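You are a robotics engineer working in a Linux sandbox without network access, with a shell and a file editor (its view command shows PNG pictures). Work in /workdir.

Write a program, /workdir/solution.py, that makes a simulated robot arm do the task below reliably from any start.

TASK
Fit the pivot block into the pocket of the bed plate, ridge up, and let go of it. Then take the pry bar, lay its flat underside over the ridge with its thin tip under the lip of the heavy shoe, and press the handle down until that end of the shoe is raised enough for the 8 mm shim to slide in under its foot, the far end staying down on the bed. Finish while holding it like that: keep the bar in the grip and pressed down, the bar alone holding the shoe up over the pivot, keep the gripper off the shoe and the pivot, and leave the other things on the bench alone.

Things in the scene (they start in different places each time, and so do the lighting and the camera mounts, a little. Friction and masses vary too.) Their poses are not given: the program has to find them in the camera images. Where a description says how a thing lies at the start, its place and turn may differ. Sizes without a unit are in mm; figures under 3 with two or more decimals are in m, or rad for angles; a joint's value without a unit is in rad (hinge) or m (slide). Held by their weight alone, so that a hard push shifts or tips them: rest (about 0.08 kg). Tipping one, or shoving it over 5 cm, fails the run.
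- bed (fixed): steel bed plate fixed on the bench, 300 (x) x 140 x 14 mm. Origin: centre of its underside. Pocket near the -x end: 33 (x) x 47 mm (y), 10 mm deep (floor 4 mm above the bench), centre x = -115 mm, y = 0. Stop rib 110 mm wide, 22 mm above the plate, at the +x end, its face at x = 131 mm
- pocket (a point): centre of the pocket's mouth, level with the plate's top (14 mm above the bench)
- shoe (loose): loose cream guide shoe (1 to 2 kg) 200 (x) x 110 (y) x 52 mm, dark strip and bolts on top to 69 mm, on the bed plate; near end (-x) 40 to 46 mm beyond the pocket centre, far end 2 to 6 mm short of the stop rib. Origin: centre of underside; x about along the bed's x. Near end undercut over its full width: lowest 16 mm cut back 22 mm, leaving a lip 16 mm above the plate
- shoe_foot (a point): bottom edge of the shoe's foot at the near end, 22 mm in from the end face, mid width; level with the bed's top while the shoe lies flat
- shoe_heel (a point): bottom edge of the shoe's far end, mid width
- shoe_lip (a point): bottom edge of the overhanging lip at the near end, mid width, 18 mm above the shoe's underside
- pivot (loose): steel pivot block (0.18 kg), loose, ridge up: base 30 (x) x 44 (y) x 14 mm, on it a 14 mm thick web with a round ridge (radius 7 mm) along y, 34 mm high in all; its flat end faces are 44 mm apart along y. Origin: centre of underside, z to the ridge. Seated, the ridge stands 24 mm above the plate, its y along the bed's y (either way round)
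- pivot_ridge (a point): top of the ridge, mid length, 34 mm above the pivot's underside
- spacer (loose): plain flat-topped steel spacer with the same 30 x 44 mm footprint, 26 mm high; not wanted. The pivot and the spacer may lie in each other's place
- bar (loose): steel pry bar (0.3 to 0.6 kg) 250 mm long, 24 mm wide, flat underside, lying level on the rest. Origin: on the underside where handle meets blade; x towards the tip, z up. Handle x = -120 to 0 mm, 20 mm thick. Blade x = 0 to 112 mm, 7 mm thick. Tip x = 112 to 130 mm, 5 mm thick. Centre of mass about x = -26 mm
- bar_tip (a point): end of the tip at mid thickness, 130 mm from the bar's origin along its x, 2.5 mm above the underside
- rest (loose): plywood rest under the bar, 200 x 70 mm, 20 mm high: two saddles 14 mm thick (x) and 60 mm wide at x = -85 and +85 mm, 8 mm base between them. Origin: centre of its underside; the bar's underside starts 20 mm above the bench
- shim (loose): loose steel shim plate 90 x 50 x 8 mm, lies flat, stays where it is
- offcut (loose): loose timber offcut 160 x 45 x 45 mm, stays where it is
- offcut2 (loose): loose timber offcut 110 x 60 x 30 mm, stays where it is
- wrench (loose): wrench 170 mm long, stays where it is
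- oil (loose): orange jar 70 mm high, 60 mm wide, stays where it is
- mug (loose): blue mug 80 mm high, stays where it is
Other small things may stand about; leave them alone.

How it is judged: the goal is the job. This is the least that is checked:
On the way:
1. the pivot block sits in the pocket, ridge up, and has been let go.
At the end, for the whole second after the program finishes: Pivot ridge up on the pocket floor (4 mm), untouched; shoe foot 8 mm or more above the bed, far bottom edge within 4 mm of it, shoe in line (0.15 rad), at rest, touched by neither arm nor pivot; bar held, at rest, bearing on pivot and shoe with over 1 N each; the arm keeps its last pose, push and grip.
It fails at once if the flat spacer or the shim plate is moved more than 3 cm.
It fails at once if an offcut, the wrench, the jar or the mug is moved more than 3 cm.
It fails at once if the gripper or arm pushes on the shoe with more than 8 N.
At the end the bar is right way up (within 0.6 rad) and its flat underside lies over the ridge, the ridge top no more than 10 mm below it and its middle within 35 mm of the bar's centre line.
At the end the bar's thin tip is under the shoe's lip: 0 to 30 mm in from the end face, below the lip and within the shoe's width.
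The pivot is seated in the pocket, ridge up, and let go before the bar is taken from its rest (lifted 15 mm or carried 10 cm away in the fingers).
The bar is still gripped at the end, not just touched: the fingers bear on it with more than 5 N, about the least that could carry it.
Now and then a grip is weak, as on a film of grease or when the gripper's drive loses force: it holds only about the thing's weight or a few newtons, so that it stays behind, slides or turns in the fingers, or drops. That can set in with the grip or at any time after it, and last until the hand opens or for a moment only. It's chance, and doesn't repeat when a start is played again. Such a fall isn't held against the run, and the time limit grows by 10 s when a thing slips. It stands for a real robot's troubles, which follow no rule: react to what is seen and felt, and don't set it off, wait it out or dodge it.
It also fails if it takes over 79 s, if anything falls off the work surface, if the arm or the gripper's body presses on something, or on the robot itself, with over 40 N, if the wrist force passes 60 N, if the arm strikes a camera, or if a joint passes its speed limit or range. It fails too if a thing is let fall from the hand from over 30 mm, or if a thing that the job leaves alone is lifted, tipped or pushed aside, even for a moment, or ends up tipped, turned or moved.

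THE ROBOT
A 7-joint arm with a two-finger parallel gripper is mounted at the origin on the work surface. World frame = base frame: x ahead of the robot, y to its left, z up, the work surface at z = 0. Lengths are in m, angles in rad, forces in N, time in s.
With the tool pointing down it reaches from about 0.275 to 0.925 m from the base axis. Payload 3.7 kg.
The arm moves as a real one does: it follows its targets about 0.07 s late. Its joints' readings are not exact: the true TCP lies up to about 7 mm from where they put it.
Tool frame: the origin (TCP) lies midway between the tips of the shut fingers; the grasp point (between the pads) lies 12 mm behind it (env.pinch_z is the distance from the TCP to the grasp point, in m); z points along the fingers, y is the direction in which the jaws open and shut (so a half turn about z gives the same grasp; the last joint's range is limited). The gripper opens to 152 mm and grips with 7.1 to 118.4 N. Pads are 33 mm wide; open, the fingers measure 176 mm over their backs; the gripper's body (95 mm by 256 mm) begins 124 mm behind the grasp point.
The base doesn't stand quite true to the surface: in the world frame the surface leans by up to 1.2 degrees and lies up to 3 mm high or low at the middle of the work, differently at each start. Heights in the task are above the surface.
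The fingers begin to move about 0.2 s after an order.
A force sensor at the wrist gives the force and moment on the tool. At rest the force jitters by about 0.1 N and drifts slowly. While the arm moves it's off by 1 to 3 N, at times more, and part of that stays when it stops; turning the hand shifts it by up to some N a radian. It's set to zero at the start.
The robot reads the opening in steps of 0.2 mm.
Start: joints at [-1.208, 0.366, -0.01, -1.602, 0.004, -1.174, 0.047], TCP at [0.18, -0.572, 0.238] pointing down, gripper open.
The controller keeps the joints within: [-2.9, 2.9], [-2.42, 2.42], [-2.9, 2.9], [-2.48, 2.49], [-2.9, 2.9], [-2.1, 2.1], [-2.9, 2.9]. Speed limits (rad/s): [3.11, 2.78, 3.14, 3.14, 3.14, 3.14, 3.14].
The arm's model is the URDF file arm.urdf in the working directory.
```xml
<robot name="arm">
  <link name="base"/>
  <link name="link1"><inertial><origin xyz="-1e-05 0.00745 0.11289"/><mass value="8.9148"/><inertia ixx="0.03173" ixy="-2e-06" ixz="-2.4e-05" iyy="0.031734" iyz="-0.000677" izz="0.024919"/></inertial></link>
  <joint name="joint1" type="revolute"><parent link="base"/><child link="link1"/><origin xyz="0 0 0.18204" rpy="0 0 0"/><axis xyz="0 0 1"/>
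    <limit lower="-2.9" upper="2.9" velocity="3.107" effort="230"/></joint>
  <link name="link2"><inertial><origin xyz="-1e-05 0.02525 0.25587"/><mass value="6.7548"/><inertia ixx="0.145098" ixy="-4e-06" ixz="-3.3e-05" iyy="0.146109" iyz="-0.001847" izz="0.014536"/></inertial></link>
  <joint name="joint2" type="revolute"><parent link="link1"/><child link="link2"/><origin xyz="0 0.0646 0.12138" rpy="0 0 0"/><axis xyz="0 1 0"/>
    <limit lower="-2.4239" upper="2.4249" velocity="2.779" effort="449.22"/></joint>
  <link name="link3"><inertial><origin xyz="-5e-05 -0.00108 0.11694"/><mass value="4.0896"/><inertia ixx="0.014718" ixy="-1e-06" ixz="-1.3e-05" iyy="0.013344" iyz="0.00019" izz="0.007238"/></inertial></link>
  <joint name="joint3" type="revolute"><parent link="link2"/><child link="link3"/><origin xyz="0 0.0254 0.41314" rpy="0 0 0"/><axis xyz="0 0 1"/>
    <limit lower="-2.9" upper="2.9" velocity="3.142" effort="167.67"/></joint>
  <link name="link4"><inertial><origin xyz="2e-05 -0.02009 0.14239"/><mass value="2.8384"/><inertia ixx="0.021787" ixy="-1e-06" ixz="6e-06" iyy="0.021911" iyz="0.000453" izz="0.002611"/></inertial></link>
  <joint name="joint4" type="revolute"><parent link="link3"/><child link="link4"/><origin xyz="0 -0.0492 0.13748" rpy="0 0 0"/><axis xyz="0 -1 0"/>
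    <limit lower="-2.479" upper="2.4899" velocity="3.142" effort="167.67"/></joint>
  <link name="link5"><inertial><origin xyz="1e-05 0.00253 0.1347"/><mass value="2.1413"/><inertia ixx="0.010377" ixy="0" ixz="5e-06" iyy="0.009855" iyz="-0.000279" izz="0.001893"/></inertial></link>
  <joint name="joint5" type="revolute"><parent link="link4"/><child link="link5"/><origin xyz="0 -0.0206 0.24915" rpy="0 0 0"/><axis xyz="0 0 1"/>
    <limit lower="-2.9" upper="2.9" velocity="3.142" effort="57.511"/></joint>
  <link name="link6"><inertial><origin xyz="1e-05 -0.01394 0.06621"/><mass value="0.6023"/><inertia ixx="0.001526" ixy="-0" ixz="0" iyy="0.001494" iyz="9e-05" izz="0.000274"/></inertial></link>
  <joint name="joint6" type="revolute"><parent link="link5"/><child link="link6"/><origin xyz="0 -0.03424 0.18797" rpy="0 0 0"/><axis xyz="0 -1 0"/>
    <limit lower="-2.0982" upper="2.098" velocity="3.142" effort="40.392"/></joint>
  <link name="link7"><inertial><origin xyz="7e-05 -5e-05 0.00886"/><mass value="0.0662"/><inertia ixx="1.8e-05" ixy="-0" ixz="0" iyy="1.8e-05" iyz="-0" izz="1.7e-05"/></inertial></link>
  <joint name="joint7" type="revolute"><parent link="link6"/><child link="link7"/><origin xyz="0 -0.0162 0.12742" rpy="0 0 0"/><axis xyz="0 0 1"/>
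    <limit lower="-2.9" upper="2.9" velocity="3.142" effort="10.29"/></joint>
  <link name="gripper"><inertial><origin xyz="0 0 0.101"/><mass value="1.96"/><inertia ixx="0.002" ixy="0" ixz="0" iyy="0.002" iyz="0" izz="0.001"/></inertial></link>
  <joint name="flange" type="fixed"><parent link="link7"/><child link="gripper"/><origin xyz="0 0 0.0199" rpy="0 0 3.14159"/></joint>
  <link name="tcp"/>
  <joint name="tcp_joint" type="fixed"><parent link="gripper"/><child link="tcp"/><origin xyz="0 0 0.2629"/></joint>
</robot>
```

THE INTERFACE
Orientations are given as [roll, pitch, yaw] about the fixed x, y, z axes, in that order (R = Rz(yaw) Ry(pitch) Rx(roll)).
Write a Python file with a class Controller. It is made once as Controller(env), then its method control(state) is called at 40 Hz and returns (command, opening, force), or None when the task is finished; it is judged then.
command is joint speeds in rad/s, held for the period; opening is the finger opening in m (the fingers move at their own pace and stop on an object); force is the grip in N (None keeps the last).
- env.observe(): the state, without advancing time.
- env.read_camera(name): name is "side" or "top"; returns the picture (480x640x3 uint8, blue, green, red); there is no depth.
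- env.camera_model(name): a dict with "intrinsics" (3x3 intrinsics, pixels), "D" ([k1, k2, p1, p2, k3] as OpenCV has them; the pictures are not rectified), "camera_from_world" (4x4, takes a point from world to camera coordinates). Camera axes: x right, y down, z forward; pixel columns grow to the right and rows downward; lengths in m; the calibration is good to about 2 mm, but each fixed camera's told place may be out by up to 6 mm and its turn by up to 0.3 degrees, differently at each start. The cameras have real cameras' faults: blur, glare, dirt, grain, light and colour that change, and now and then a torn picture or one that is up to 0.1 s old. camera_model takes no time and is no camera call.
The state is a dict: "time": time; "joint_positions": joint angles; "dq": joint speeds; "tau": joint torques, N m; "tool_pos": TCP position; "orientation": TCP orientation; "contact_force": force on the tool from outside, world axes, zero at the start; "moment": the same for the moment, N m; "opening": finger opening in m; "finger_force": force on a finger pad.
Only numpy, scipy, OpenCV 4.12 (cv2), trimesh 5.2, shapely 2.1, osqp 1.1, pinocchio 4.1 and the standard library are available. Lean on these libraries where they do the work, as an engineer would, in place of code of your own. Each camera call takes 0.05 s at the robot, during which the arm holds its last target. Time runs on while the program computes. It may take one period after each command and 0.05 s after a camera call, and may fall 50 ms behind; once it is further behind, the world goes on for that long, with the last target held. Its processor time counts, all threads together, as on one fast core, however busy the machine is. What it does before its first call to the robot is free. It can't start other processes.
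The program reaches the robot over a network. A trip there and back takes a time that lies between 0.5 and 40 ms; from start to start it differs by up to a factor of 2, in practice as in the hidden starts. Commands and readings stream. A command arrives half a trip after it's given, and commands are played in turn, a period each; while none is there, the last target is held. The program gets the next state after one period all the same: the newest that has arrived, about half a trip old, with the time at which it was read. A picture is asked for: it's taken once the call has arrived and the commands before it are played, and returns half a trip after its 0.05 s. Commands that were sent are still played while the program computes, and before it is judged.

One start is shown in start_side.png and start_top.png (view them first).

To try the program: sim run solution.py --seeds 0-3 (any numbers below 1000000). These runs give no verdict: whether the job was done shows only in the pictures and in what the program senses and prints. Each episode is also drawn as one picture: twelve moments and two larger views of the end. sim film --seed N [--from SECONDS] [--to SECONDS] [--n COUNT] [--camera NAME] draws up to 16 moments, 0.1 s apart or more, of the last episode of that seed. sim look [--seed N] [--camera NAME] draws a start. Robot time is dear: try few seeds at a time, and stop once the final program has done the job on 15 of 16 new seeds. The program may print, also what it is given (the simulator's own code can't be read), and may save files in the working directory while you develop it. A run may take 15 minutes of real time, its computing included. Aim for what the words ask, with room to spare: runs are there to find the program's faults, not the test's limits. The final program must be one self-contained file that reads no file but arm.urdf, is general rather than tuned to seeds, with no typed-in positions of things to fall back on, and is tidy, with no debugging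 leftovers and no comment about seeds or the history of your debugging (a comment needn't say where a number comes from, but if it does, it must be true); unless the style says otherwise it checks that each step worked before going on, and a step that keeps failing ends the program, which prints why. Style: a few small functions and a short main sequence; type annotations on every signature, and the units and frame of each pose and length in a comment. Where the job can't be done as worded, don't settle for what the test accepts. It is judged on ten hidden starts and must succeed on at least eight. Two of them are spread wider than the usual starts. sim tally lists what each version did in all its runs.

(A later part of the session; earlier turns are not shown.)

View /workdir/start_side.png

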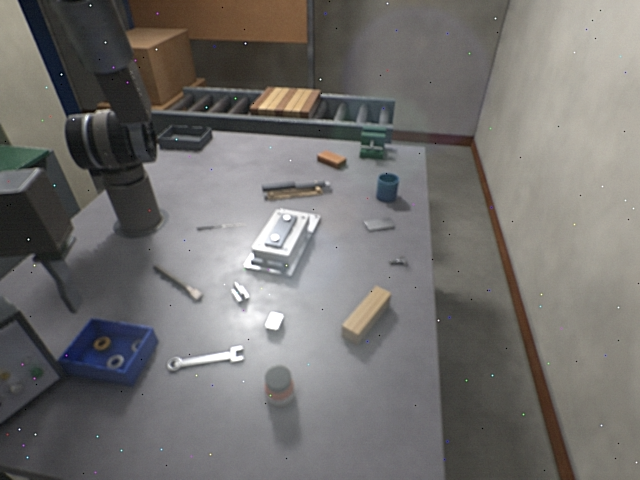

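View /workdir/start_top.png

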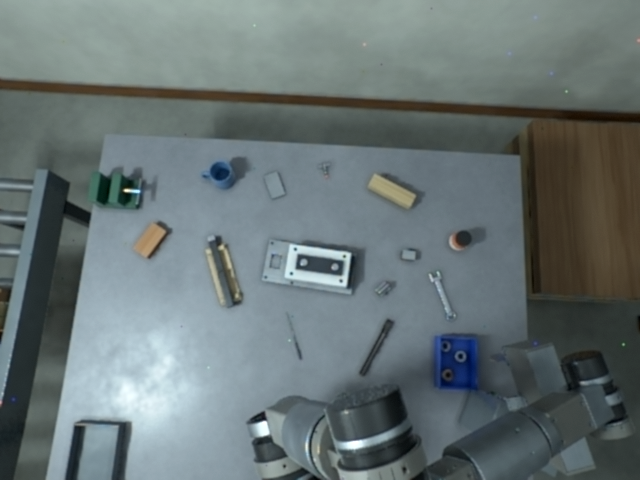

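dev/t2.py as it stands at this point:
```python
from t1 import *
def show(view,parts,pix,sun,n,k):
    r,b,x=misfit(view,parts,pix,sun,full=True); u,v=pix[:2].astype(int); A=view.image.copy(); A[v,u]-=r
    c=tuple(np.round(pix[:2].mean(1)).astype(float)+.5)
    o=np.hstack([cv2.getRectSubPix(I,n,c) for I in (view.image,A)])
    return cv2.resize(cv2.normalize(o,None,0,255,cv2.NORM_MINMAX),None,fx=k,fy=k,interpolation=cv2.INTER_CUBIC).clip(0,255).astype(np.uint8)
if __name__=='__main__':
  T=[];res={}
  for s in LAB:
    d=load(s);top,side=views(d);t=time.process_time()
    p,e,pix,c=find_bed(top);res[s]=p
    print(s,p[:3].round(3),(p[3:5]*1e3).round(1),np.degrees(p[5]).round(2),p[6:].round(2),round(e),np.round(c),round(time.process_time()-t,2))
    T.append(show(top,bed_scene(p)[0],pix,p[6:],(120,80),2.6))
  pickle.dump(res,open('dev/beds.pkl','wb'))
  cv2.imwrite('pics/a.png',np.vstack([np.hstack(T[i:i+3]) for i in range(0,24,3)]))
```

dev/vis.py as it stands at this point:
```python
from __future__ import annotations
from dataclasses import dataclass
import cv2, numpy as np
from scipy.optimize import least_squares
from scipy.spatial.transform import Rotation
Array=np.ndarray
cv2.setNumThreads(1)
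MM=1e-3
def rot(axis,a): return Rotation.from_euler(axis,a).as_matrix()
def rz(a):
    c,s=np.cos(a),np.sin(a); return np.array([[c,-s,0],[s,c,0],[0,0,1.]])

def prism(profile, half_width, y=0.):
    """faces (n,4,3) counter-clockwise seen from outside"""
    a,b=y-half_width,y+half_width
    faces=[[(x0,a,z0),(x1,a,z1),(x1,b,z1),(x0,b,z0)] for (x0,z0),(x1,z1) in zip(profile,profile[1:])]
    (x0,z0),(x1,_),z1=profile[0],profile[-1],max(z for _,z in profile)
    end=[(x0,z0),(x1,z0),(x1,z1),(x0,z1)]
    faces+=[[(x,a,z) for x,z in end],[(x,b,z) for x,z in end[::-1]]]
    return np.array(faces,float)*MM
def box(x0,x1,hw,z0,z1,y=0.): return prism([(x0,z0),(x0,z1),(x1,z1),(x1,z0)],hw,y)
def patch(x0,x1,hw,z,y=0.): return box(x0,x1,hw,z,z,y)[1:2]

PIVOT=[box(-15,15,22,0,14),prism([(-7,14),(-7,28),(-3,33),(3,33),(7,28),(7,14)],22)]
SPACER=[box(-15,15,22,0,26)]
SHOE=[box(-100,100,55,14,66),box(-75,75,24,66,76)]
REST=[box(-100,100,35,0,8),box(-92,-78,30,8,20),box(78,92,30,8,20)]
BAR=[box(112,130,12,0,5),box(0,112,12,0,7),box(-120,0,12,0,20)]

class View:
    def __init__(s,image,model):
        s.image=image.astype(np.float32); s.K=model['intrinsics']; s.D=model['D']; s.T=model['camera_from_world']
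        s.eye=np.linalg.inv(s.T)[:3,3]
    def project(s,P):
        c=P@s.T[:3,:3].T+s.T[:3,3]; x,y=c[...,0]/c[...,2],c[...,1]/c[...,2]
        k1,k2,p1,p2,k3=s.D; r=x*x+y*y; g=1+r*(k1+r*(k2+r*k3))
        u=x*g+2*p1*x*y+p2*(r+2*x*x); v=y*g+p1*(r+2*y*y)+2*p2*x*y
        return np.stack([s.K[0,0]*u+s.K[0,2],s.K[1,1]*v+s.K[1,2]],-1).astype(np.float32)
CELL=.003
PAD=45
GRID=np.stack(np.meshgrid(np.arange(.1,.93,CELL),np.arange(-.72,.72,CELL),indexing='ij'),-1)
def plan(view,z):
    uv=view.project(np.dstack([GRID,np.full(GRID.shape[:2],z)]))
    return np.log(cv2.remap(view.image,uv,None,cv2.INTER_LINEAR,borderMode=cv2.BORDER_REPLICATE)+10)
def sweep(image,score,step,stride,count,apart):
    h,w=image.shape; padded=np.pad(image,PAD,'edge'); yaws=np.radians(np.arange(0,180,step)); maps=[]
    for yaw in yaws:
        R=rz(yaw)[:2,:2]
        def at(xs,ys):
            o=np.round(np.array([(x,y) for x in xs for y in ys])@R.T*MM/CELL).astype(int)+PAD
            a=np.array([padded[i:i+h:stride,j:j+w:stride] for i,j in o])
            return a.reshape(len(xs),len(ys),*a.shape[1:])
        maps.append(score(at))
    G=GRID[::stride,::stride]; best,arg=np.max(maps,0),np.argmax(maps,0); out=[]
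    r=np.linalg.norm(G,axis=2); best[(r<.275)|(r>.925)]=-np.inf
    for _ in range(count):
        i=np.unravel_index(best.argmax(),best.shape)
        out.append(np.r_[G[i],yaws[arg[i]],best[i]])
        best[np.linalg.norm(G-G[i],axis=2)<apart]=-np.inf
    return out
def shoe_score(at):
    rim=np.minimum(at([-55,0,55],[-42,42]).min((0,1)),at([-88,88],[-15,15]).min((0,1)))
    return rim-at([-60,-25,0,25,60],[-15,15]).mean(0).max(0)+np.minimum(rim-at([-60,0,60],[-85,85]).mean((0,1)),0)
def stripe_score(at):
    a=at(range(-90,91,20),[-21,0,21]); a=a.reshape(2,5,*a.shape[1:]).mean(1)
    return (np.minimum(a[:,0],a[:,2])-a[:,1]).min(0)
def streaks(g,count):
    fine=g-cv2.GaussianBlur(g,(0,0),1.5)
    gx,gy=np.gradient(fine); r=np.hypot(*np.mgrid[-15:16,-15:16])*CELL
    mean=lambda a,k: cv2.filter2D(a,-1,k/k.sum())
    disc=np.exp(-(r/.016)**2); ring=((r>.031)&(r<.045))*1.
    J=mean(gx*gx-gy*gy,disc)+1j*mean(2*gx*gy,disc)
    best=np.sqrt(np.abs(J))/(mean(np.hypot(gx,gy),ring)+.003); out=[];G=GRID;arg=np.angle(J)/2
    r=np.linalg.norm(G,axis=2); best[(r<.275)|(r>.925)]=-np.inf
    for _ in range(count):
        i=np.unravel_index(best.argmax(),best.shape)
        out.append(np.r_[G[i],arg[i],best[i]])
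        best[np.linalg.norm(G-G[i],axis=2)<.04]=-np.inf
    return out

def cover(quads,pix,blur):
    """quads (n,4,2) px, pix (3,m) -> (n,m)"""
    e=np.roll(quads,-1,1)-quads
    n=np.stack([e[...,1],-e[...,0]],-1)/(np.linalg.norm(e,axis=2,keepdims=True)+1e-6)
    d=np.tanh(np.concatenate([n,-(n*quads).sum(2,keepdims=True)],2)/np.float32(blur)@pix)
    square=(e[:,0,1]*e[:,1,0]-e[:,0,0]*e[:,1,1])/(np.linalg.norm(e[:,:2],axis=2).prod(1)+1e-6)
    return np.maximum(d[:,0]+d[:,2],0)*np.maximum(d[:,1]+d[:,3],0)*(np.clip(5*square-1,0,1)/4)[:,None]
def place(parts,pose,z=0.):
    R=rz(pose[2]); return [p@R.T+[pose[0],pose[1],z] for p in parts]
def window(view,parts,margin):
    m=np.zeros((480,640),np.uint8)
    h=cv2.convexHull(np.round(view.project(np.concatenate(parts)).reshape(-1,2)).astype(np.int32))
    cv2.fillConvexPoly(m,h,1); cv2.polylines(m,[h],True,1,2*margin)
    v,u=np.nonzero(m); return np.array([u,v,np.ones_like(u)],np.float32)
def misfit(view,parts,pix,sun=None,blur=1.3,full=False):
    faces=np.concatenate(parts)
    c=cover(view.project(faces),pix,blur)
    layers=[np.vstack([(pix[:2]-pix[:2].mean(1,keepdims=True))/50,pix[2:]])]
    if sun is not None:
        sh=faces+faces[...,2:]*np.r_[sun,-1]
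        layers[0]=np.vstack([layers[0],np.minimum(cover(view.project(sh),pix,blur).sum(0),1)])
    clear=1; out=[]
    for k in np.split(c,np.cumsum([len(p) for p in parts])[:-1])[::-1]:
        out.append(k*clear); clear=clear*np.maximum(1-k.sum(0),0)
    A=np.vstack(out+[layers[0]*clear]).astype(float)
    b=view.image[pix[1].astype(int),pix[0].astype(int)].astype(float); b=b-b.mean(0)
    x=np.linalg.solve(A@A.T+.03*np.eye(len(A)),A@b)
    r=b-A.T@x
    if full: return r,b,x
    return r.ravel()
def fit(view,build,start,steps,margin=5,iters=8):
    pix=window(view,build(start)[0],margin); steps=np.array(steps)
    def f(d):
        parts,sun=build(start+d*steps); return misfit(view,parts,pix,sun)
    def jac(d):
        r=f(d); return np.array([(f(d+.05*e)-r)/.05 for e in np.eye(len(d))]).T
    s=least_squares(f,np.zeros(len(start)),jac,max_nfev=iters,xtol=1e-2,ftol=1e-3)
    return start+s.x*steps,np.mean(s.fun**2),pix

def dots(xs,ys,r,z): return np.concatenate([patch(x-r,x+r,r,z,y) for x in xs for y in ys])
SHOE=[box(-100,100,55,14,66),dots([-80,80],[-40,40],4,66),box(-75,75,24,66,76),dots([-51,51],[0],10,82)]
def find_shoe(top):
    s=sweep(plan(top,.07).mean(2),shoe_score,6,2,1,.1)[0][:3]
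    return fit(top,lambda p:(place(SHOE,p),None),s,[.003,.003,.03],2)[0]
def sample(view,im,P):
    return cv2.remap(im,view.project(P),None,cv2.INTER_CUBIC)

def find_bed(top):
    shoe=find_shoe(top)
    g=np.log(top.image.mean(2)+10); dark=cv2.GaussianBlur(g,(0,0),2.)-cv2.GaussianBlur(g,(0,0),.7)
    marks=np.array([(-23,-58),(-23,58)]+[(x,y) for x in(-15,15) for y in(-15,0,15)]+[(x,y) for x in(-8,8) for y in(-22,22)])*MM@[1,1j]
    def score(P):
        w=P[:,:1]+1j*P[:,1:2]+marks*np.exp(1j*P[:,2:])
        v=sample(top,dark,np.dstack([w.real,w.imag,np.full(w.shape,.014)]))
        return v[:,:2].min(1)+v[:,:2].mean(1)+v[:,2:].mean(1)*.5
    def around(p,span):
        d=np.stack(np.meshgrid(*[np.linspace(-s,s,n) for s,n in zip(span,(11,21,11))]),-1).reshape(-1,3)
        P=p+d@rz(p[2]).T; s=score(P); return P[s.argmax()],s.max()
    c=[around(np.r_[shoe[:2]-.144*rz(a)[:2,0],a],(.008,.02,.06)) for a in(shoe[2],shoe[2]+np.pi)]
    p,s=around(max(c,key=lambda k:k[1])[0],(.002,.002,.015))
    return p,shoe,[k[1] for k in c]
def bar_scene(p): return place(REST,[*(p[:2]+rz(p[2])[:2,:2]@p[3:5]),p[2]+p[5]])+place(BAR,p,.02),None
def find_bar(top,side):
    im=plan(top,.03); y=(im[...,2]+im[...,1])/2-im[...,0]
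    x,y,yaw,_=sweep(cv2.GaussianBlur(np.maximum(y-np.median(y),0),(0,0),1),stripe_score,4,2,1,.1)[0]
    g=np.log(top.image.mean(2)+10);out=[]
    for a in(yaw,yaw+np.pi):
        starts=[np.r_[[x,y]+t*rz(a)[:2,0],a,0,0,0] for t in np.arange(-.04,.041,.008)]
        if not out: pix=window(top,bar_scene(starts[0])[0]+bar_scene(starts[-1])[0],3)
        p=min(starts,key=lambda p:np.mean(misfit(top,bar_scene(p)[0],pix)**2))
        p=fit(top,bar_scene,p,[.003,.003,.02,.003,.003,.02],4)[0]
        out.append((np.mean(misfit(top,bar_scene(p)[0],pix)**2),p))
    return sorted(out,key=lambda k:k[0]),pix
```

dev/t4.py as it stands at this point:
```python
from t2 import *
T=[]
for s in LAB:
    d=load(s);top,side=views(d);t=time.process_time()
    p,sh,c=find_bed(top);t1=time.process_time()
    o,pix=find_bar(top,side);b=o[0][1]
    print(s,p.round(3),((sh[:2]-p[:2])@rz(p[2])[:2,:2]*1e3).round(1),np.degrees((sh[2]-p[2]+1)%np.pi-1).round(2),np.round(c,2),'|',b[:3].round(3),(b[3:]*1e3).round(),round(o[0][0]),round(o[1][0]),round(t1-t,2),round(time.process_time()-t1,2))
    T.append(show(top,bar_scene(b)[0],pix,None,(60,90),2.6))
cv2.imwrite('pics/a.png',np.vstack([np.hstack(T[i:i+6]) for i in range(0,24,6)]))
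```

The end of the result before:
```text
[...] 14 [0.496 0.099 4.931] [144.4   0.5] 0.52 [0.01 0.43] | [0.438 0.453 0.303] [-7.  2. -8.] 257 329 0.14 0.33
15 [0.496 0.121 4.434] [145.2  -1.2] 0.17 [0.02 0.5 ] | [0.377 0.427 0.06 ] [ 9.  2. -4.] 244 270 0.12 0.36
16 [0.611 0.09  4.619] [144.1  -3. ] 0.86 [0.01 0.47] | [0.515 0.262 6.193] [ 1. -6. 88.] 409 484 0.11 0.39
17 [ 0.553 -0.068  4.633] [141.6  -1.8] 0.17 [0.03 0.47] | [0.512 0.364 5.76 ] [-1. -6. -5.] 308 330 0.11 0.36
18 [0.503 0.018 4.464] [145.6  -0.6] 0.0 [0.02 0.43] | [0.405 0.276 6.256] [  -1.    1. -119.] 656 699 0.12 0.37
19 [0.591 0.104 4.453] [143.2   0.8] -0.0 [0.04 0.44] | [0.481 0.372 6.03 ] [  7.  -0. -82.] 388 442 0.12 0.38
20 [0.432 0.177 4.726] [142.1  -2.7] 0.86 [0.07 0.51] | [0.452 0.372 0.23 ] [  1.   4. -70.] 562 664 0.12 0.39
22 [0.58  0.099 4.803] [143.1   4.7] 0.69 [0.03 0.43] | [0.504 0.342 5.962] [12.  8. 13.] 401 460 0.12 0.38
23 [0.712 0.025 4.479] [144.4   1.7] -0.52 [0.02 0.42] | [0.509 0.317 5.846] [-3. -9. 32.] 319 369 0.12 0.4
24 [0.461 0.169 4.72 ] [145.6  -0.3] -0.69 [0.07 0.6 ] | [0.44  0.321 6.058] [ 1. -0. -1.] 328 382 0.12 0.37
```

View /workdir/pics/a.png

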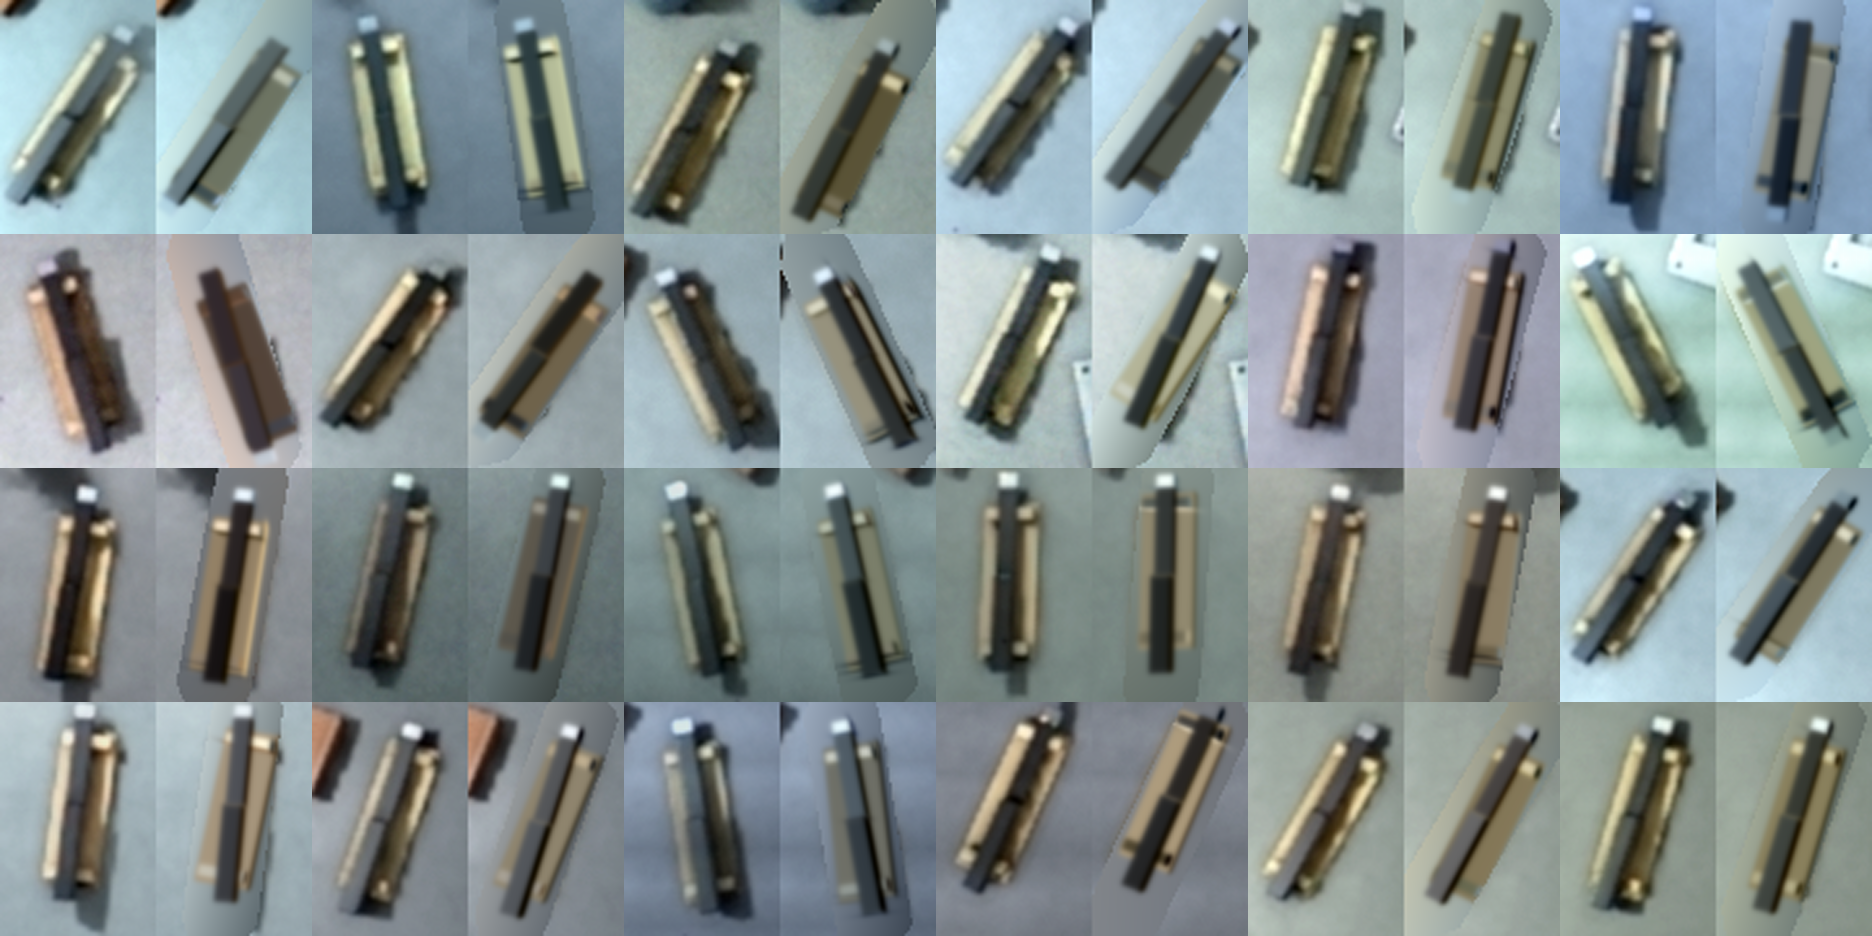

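```bash
cd /workdir; python3 - <<'E'
s=open('dev/vis.py').read()
s=s.replace("s.image=image.astype(np.float32);","s.image=np.log(image.astype(np.float32)+20);")
s=s.replace("return np.log(cv2.remap(view.image,uv,None,cv2.INTER_LINEAR,borderMode=cv2.BORDER_REPLICATE)+10)","return cv2.remap(view.image,uv,None,cv2.INTER_LINEAR,borderMode=cv2.BORDER_REPLICATE)")
s=s.replace("np.log(top.image.mean(2)+10)","top.image.mean(2)")
a=s.index('def bar_scene')
s=s[:a]+'''UNDER=[np.concatenate([patch(a,b,25,-5,y) for a,b in((-100,0),(0,100)) for y in(-25,25)])]
def bar_scene(p): return place(UNDER+BAR,p,.02),None
def find_bar(top,side):
    im=plan(top,.03); y=(im[...,2]+im[...,1])/2-im[...,0]
    x,y,yaw,_=sweep(cv2.GaussianBlur(np.maximum(y-np.median(y),0),(0,0),1),stripe_score,4,2,1,.1)[0]
    res=[]
    p0=np.array([x,y,yaw])
    for view,span in((top,(.04,.006)),(side,(.02,.024))):
        out=[]
        shift=lambda p,t,u:p+rz(p[2])@[t,u,0]
        pix=window(view,place([box(-150,150,12+span[1]*500,20,40)],p0),2)
        for a in(0,np.pi):
            starts=[shift(p0+[0,0,a],t,u) for t in np.arange(-span[0],span[0]+1e-4,.008) for u in np.arange(-span[1],span[1]+1e-4,.006)]
            p=min(starts,key=lambda p:np.mean(misfit(view,bar_scene(p)[0],pix[:,::2])**2))
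            p=fit(view,bar_scene,p,[.003,.003,.02],pix=window(view,place([box(-140,140,12,20,35)],p),3))[0]
            out.append(p)
        pix=window(view,place(BAR,out[0],.02)+place(BAR,out[1],.02),3)
        res.append((out,[np.mean(misfit(view,bar_scene(p)[0],pix)**2) for p in out],pix))
        p0=out[0]
    return res
'''
s=s.replace("""margin=5,iters=8):
    pix=window(view,build(start)[0],margin); steps""","""margin=5,iters=8,pix=None):
    pix=window(view,build(start)[0],margin) if pix is None else pix; steps""")
open('dev/vis.py','w').write(s)
E
cat > dev/t4.py <<'E'
from t2 import *
T=[]
for s in LAB:
    d=load(s);top,side=views(d);t=time.process_time()
    p,sh,c=find_bed(top);t1=time.process_time()
    R=find_bar(top,side);k=int(np.cos(R[0][0][0][2])<0);b=R[0][0][k]
    print(s,p.round(3),np.round(c,2),'|',b.round(3),((R[1][0][k]-b)*1e3).round(),[round(np.log(r[1][1-k]/r[1][k]),2) for r in R],round(time.process_time()-t1,2))
    T.append(np.vstack([show(top,bar_scene(b)[0],R[0][2],None,(60,90),2.6),show(side,bar_scene(R[1][0][k])[0],R[1][2],None,(78,50),2)]))
cv2.imwrite('pics/a.png',np.vstack([np.hstack(T[i:i+6]) for i in range(0,24,6)]))
E
export OPENBLAS_NUM_THREADS=1; python3 dev/t4.py
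```

View /workdir/pics/a.png

```text
0 [0.681 0.119 4.42 ] [0.02 0.19] | [0.444 0.392 5.726] [-12. -22. -85.] [np.float64(0.16), np.float64(0.32)] 0.3
1 [ 0.491 -0.012  4.981] [0.01 0.3 ] | [0.478 0.264 0.189] [  5. -22. -39.] [np.float64(0.28), np.float64(0.11)] 0.35
2 [0.682 0.076 4.465] [0.07 0.46] | [0.533 0.294 5.755] [ -4. -21. -65.] [np.float64(0.03), np.float64(-0.06)] 0.34
3 [0.48  0.068 4.757] [0.07 0.49] | [0.448 0.357 5.712] [ 12. -16. -14.] [np.float64(0.13), np.float64(0.1)] 0.35
4 [0.544 0.177 4.453] [0.04 0.46] | [0.529 0.316 6.109] [ -1.   7. -29.] [np.float64(-0.01), np.float64(-0.21)] 0.29
5 [0.502 0.097 4.579] [0.04 0.46] | [0.478 0.252 6.117] [ -5.  10. -61.] [np.float64(0.06), np.float64(-0.16)] 0.32
6 [0.632 0.17  4.645] [0.03 0.46] | [0.372 0.302 0.353] [ 17.  -9. -17.] [np.float64(0.02), np.float64(0.2)] 0.36
7 [0.495 0.079 4.552] [0.06 0.52] | [0.541 0.262 5.797] [-10. -18. -49.] [np.float64(0.1), np.float64(0.05)] 0.32
8 [0.472 0.088 4.876] [0.04 0.6 ] | [0.477 0.353 0.48 ] [  3.  -7. -19.] [np.float64(0.12), np.float64(-0.02)] 0.35
9 [0.489 0.119 4.872] [0.03 0.45] | [0.585 0.241 5.852] [-9.  4. -9.] [np.float64(0.19), np.float64(0.04)] 0.34
10 [0.582 0.079 4.501] [0.05 0.4 ] | [0.518 0.327 6.117] [ -4.  -0. -37.] [np.float64(-0.02), np.float64(0.19)] 0.33
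11 [0.536 0.161 4.434] [0.01 0.19] | [0.38  0.25  0.553] [12. -0. 11.] [np.float64(-0.09), np.float64(-0.07)] 0.36
12 [0.456 0.039 4.519] [0.06 0.48] | [0.523 0.249 6.169] [ -6.  -5. -36.] [np.float64(0.39), np.float64(-0.14)] 0.35
13 [0.596 0.006 4.567] [0.07 0.44] | [0.458 0.324 6.097] [-12.  17. -18.] [np.float64(0.23), np.float64(0.14)] 0.35
14 [0.496 0.1   4.931] [0.01 0.4 ] | [0.437 0.455 0.282] [  5. -15.  40.] [np.float64(0.2), np.float64(0.16)] 0.33
15 [0.496 0.121 4.436] [0.02 0.47] | [0.377 0.428 0.04 ] [  3.  -5. -61.] [np.float64(0.23), np.float64(-0.09)] 0.32
16 [0.611 0.09  4.615] [0.01 0.43] | [0.516 0.266 6.184] [ 3. 10.  9.] [np.float64(0.29), np.float64(0.3)] 0.36
17 [ 0.553 -0.068  4.631] [0.02 0.43] | [0.512 0.367 5.751] [ -1.  -3. -45.] [np.float64(0.05), np.float64(0.06)] 0.31
18 [0.503 0.018 4.464] [0.02 0.41] | [0.406 0.28  6.243] [-2. 14. -3.] [np.float64(0.03), np.float64(0.13)] 0.32
19 [0.591 0.104 4.452] [0.03 0.41] | [0.481 0.376 6.003] [  3.  -2. -12.] [np.float64(0.28), np.float64(-0.07)] 0.36
20 [0.432 0.177 4.725] [0.07 0.48] | [0.45  0.374 0.21 ] [ 13. -13.  17.] [np.float64(0.14), np.float64(-0.01)] 0.35
22 [0.58  0.099 4.804] [0.03 0.4 ] | [0.498 0.347 5.952] [ -3. -24. -56.] [np.float64(0.23), np.float64(0.13)] 0.29
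23 [0.712 0.025 4.478] [0.02 0.38] | [0.508 0.32  5.83 ] [ -1. -10. -26.] [np.float64(0.15), np.float64(-0.13)] 0.32
24 [0.46  0.168 4.72 ] [0.06 0.54] | [0.44  0.326 6.028] [  8. -17. -22.] [np.float64(0.22), np.float64(0.01)] 0.3
```

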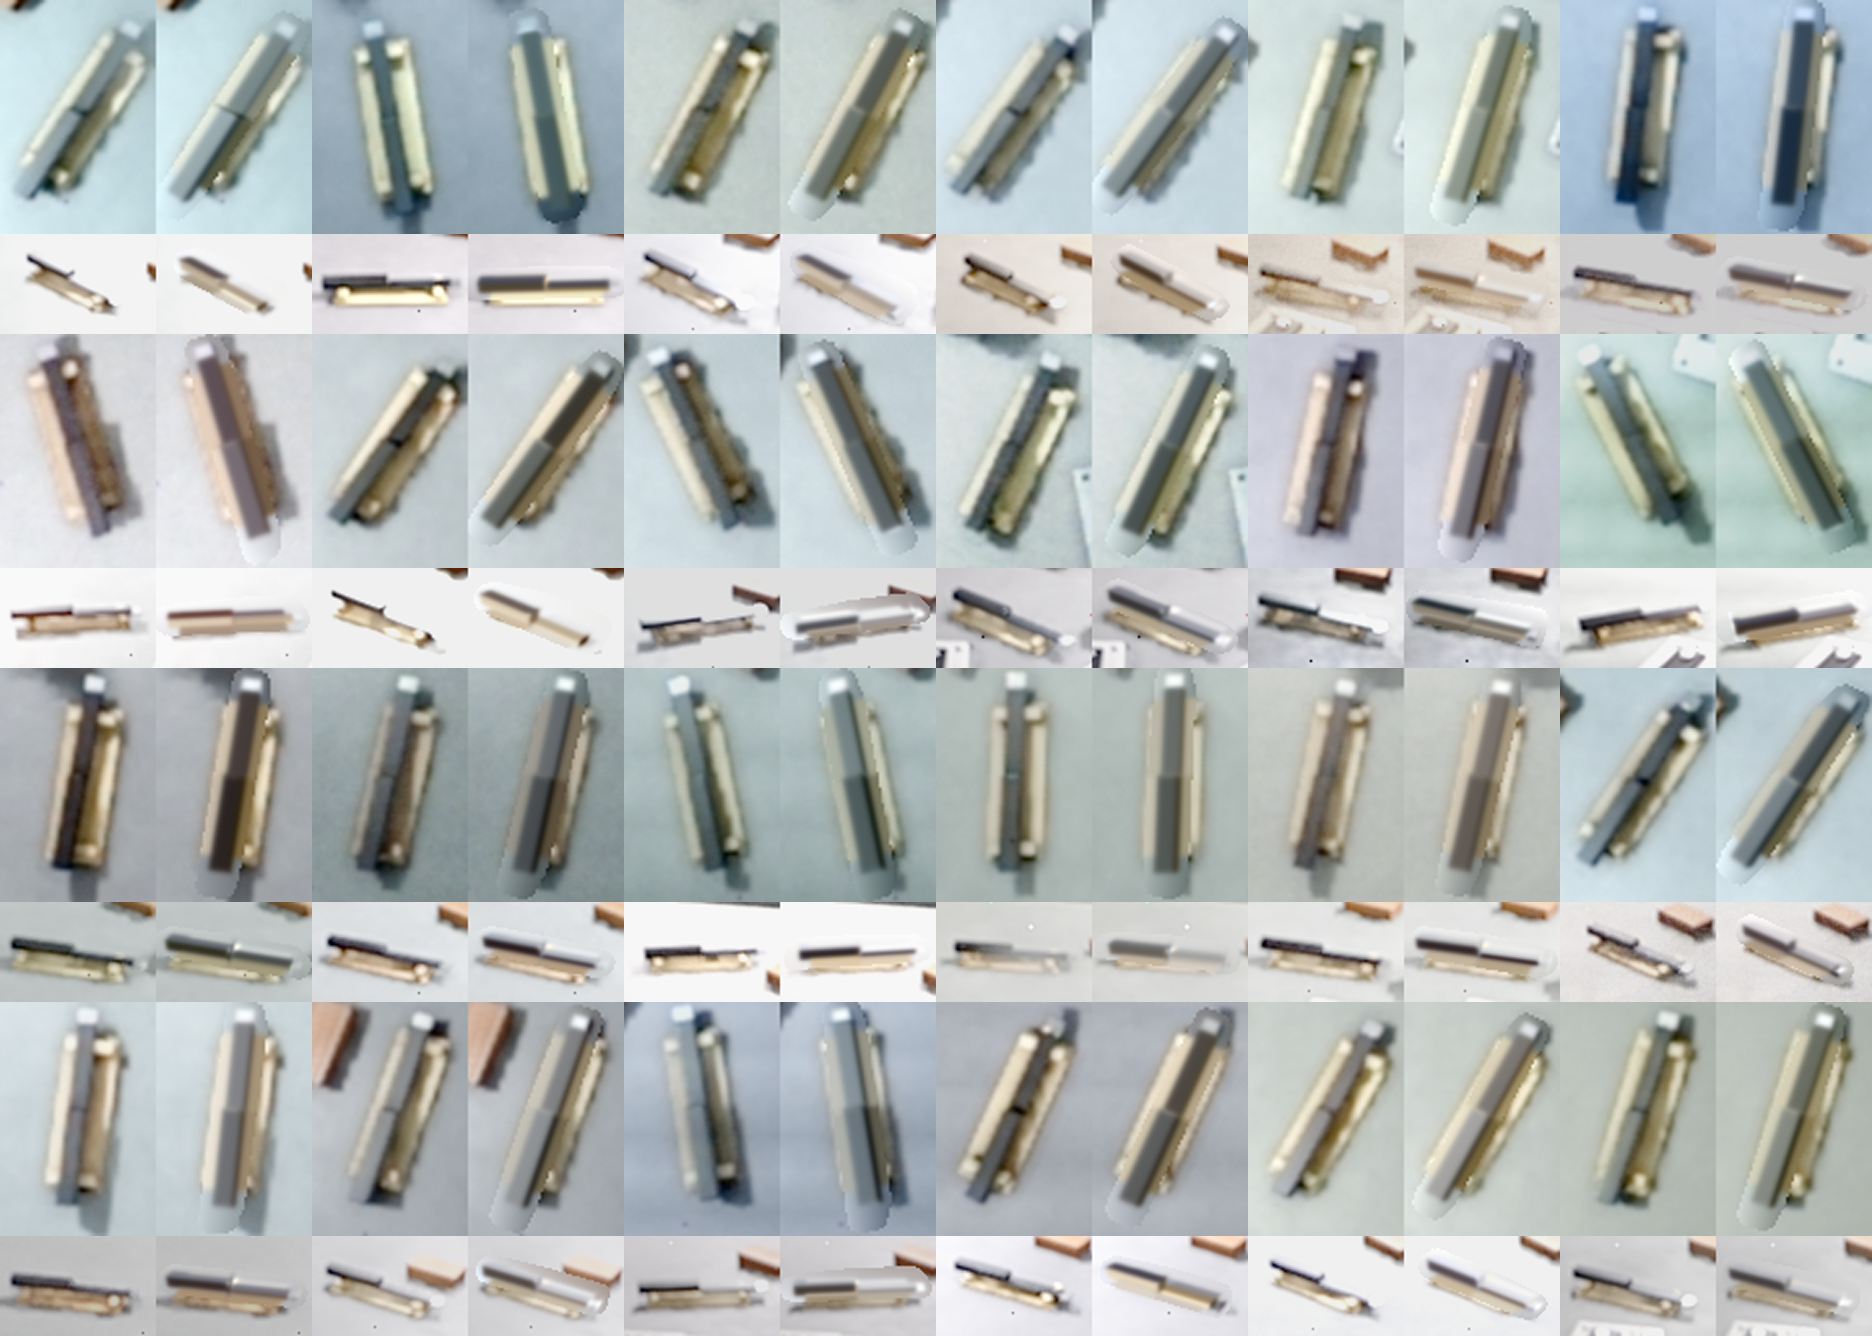

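```bash
cd /workdir; cat > dev/t5.py <<'E'
from t2 import *
T=[];np.set_printoptions(suppress=True,linewidth=200)
for s in LAB:
    d=load(s);top,side=views(d)
    R=find_bar(top,side);k=int(np.cos(R[0][0][0][2])<0);o=[];r=[]
    for j in(k,1-k):
        p=R[0][0][j]
        f=lambda P:sample(top,top.image.mean(2),place([np.array(P)[None]*MM],p)[0]).ravel()
        t=f([(121,y,25) for y in(-5,0,5)]).mean();b=f([(103,y,27) for y in(-5,0,5)]).mean();sur=f([(121,-21,25),(121,21,25),(139,0,25)])
        o.append([t-b,t-sur.mean(),t-np.median(sur)])
        X,Y=np.meshgrid(np.arange(-150,160),np.arange(-45,45))
        r.append(sample(top,top.image,place([np.dstack([X,Y,0*X+27])*MM],p)[0]))
    print(s,np.round(o,2).tolist(),np.round(np.subtract(*o),2),round(np.log(R[0][1][1-k]/R[0][1][k]),2))
    T.append(cv2.resize(cv2.normalize(np.exp(r[0]),None,0,255,cv2.NORM_MINMAX),None,fx=1.5,fy=1.5).astype(np.uint8))
cv2.imwrite('pics/a.png',np.vstack([np.hstack(T[i:i+4]) for i in range(0,24,4)]))
E
export OPENBLAS_NUM_THREADS=1; python3 dev/t5.py | cut -d']' -f4-
```

View /workdir/pics/a.png

```text
 [0.17 0.28 0.21] 0.16
 [0.32 0.11 0.15] 0.28
 [0.35 0.44 0.23] 0.03
 [0.37 0.4  0.21] 0.13
 [0.24 0.36 0.15] -0.01
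 [0.01 0.09 0.21] 0.06
 [0.25 0.36 0.15] 0.02
 [0.23 0.29 0.04] 0.1
 [0.24 0.38 0.32] 0.12
 [0.21 0.36 0.34] 0.19
 [0.21 0.27 0.04] -0.02
 [-0.03 -0.04  0.12] -0.09
 [0.19 0.54 0.69] 0.39
 [0.28 0.53 0.49] 0.23
 [0.16 0.25 0.37] 0.2
 [0.29 0.39 0.54] 0.23
 [0.19 0.4  0.54] 0.29
 [ 0.21  0.12 -0.07] 0.05
 [0.11 0.21 0.27] 0.03
 [0.48 0.75 0.49] 0.28
 [0.46 0.58 0.41] 0.14
 [0.22 0.28 0.17] 0.23
 [0.49 0.51 0.31] 0.15
 [0.75 0.78 0.56] 0.22
```

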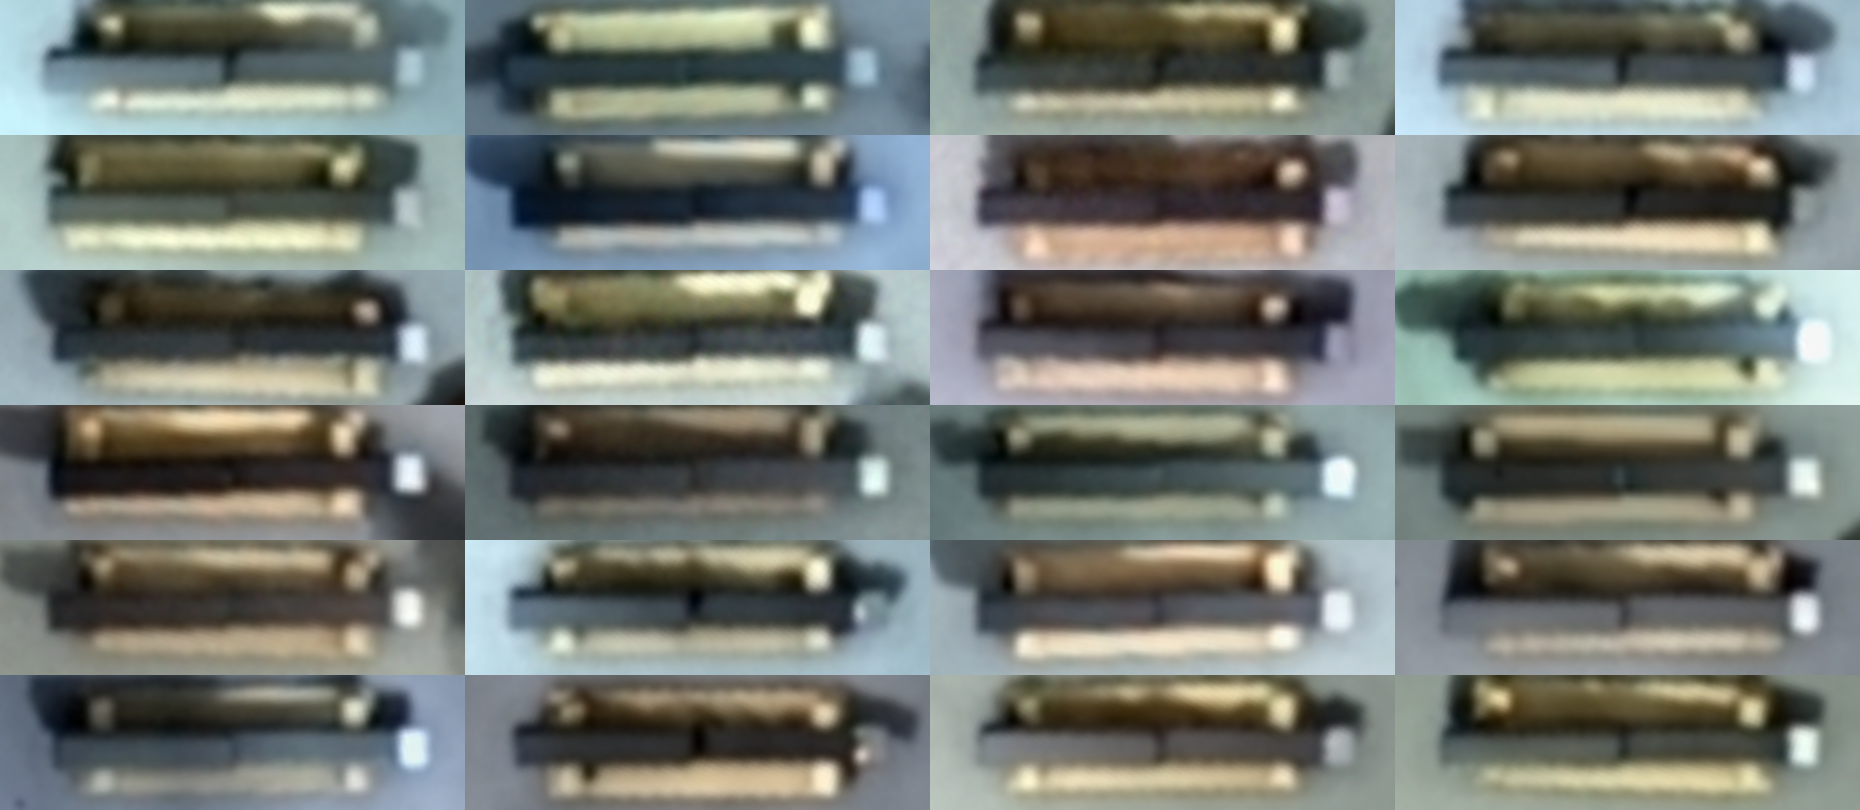

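```bash
cd /workdir; cat > dev/t5.py <<'E'
from t2 import *
T=[];np.set_printoptions(suppress=True,linewidth=200)
for s in LAB:
    d=load(s);top,side=views(d)
    R=find_bar(top,side);k=int(np.cos(R[0][0][0][2])<0);o=[];r=[]
    for j in(k,1-k):
        p=R[0][0][j]
        f=lambda P,v=top:sample(v,v.image.mean(2),place([np.array(P)[None]*MM],p)[0]).ravel()
        t=f([(121,y,25) for y in(-5,0,5)]).mean();b=f([(103,y,27) for y in(-5,0,5)]).mean();sur=f([(121,-21,25),(121,21,25),(139,0,25)])
        h=f([(x,0,z) for z in range(5,60,3) for x in range(-85,-24,10)],side).reshape(-1,7).mean(1).min()
        o.append([t-sur.max(),t-np.median(sur),-h])
    print(s,np.round(np.subtract(*o),2),np.subtract(*o).sum().round(2))
E
export OPENBLAS_NUM_THREADS=1; python3 dev/t5.py
cat > dev/t6.py <<'E'
from t2 import *
np.set_printoptions(suppress=True,linewidth=200)
def cost(v,parts,pix,sun): return np.mean(misfit(v,parts,pix,sun)**2)
SUNS=[(.9*np.cos(a),.9*np.sin(a)) for a in np.radians(np.arange(0,360,30))]
def judge(top,c,sun=None):
    pix=window(top,place([prism([(-20,0),(-20,34),(20,34),(20,0)],24)],c),5)
    out=[]
    for M in(PIVOT,SPACER):
        if sun is None or 1: u=min(SUNS,key=lambda u:cost(top,place(M,c),pix,u))
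        S=[c[:3]+rz(c[2])@[dx,dy,a] for dx in(-.006,0,.006) for dy in (-.005,0,.005) for a in([0] if M is PIVOT else [0,np.pi/2])]
        p=min(S,key=lambda p:cost(top,place(M,p),pix,u))
        p,e,_=fit(top,lambda p:(place(M,p),p[3:]),np.r_[p,u],[.003,.003,.15,.2,.2],pix=pix)
        out.append((p,e))
    e0=cost(top,place([patch(0,.1,.1,0)],c),pix,None)
    return out,e0,pix
T=[]
for s in LAB:
    d=load(s);top,side=views(d);t=time.process_time();pv,sp=lab(s,d)
    C=streaks(plan(top,.026).mean(2),22);rows=[]
    for c in C:
        o,e0,pix=judge(top,c)
        tag='P' if np.linalg.norm(c[:2]-pv[:2])<.02 else 'S' if np.linalg.norm(c[:2]-sp[:2])<.025 else '-'
        rows.append((o[0][1]/e0,o[0][1]/o[1][1],tag,o[0][0]))
        if tag=='P':T.append(show(top,place(PIVOT,o[0][0]),pix,o[0][0][3:],(32,32),5))
    rows.sort(key=lambda r:r[0]*r[1])
    print(s,[(r[2],round(float(r[0]),2),round(float(r[1]),2),r[3][:2].round(2).tolist()) for r in rows[:3]],[(round(float(r[0]),2),round(float(r[1]),2)) for r in rows if r[2]=='S'],rows[0][3][3:].round(2),round(time.process_time()-t,2))
T+=[0*T[0]]*(24-len(T))
cv2.imwrite('pics/a.png',np.vstack([np.hstack(T[i:i+6]) for i in range(0,24,6)]))
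E
python3 dev/t6.py
```

View /workdir/pics/a.png

```text
0 [0.22 0.21 0.87] 1.29
1 [0.14 0.15 0.13] 0.42
2 [0.22 0.23 0.87] 1.32
3 [0.2  0.21 0.88] 1.29
4 [0.15 0.15 0.93] 1.23
5 [0.21 0.21 0.15] 0.57
6 [0.18 0.15 0.65] 0.98
7 [0.06 0.04 0.52] 0.61
8 [0.32 0.32 0.64] 1.28
9 [0.24 0.34 0.37] 0.96
10 [0.05 0.04 0.32] 0.41
11 [0.06 0.12 0.45] 0.63
12 [0.47 0.69 0.16] 1.32
13 [0.49 0.49 0.49] 1.48
14 [0.39 0.37 0.48] 1.23
15 [0.53 0.54 0.66] 1.74
16 [0.44 0.54 0.03] 1.0
17 [-0.1  -0.07  0.53] 0.35
18 [0.25 0.27 0.37] 0.88
19 [0.46 0.49 0.92] 1.87
20 [0.4  0.41 1.19] 2.0
22 [0.06 0.17 0.53] 0.76
23 [0.3  0.31 0.95] 1.56
24 [0.54 0.56 0.71] 1.81
0 [('P', 0.09, 0.21, [0.55, -0.4]), ('-', 0.06, 0.39, [0.6, 0.47]), ('-', 0.05, 0.72, [0.19, -0.21])] [(0.1, 1.39)] [ 0.09 -1.19] 2.59
1 [('-', 0.03, 0.11, [0.71, 0.14]), ('-', 0.07, 0.74, [0.18, -0.21]), ('-', 0.06, 0.88, [0.25, -0.24])] [(0.18, 2.51)] [2.04 0.41] 2.17
2 [('P', 0.07, 0.18, [0.58, -0.3]), ('-', 0.04, 0.54, [0.58, 0.5]), ('-', 0.05, 0.63, [0.63, 0.48])] [(0.1, 1.11)] [-0.14 -1.3 ] 2.49
3 [('-', 0.08, 0.67, [0.24, -0.25]), ('-', 0.15, 0.39, [0.77, 0.09]), ('-', 0.08, 0.79, [0.19, -0.22])] [] [-2.81  1.22] 2.37
4 [('-', 0.05, 0.52, [0.54, 0.48]), ('P', 0.11, 0.41, [0.49, -0.28]), ('-', 0.07, 0.91, [0.18, -0.22])] [(0.09, 1.07)] [ 1.2  -0.41] 2.18
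5 [('-', 0.07, 0.78, [0.18, -0.21]), ('-', 0.16, 0.37, [0.73, 0.07]), ('-', 0.17, 0.38, [0.43, 0.11])] [] [ 1.54 -0.86] 2.52
6 [('-', 0.05, 0.56, [0.18, -0.22]), ('-', 0.09, 0.37, [0.59, 0.49]), ('-', 0.07, 0.46, [0.6, 0.48])] [] [ 1.31 -0.68] 2.55
7 [('-', 0.08, 0.4, [0.6, 0.51]), ('-', 0.05, 0.75, [0.32, -0.28]), ('-', 0.16, 0.3, [0.81, 0.1])] [(0.2, 2.47)] [ 0.36 -0.24] 2.6
8 [('-', 0.04, 0.36, [0.53, 0.5]), ('-', 0.05, 0.64, [0.19, -0.22]), ('-', 0.05, 0.65, [0.2, -0.23])] [] [ 0.85 -0.66] 2.5
9 [('-', 0.07, 0.17, [0.74, 0.1]), ('P', 0.09, 0.28, [0.59, -0.31]), ('-', 0.16, 0.32, [0.42, 0.11])] [(0.31, 2.33)] [1.28 1.35] 2.67
10 [('-', 0.1, 0.22, [0.33, 0.04]), ('-', 0.05, 0.75, [0.23, -0.24]), ('-', 0.05, 0.73, [0.18, -0.22])] [] [-0.26 -0.04] 2.46
11 [('-', 0.05, 0.41, [0.52, 0.47]), ('-', 0.11, 0.3, [0.54, 0.17]), ('-', 0.19, 0.39, [0.73, 0.05])] [(0.19, 2.17)] [ 0.25 -0.46] 2.4
12 [('-', 0.08, 0.22, [0.7, 0.1]), ('-', 0.15, 0.31, [0.38, 0.06]), ('-', 0.11, 0.89, [0.34, -0.14])] [(0.17, 2.45)] [2.28 0.58] 2.57
13 [('-', 0.07, 0.37, [0.74, 0.06]), ('-', 0.04, 0.7, [0.21, -0.22]), ('-', 0.05, 0.64, [0.27, -0.25])] [(0.2, 1.04)] [1.29 1.4 ] 2.42
14 [('-', 0.04, 0.59, [0.18, -0.21]), ('P', 0.11, 0.49, [0.49, -0.42]), ('-', 0.17, 0.33, [0.42, 0.09])] [(0.2, 3.2)] [ 1.04 -0.58] 2.36
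15 [('-', 0.03, 0.5, [0.18, -0.21]), ('-', 0.04, 0.42, [0.59, 0.47]), ('-', 0.04, 0.81, [0.25, -0.25])] [(0.08, 1.32)] [ 1.17 -0.9 ] 2.59
16 [('-', 0.07, 0.29, [0.78, 0.08]), ('-', 0.05, 0.51, [0.18, -0.22]), ('-', 0.08, 0.32, [0.77, -0.27])] [] [1.35 1.07] 2.37
17 [('-', 0.04, 0.45, [0.18, -0.21]), ('-', 0.04, 0.63, [0.2, -0.22]), ('-', 0.04, 0.72, [0.31, -0.27])] [(0.32, 0.61)] [ 1.49 -0.99] 2.31
18 [('-', 0.11, 0.27, [0.75, 0.09]), ('-', 0.09, 0.4, [0.62, 0.5]), ('P', 0.09, 0.41, [0.41, -0.31])] [(0.43, 1.2)] [1.95 1.59] 2.5
19 [('-', 0.03, 0.22, [0.54, 0.46]), ('-', 0.2, 0.34, [0.8, 0.07]), ('P', 0.16, 0.45, [0.35, -0.24])] [(0.13, 1.25)] [ 1.18 -0.35] 2.45
20 [('-', 0.03, 0.48, [0.53, 0.52]), ('-', 0.08, 0.67, [0.19, -0.22]), ('-', 0.08, 0.77, [0.23, -0.24])] [(0.08, 1.21)] [ 0.85 -0.66] 2.43
22 [('-', 0.06, 0.5, [0.18, -0.22]), ('P', 0.08, 0.33, [0.46, -0.46]), ('-', 0.12, 0.3, [0.54, 0.53])] [] [ 1.21 -0.73] 2.27
23 [('-', 0.04, 0.69, [0.32, -0.29]), ('-', 0.05, 0.53, [0.21, -0.23]), ('-', 0.05, 0.54, [0.19, -0.22])] [] [-1.11  0.46] 2.63
24 [('-', 0.04, 0.35, [0.54, 0.53]), ('-', 0.07, 0.41, [0.18, -0.21]), ('-', 0.06, 0.72, [0.26, -0.25])] [] [ 0.6  -0.15] 2.51
```

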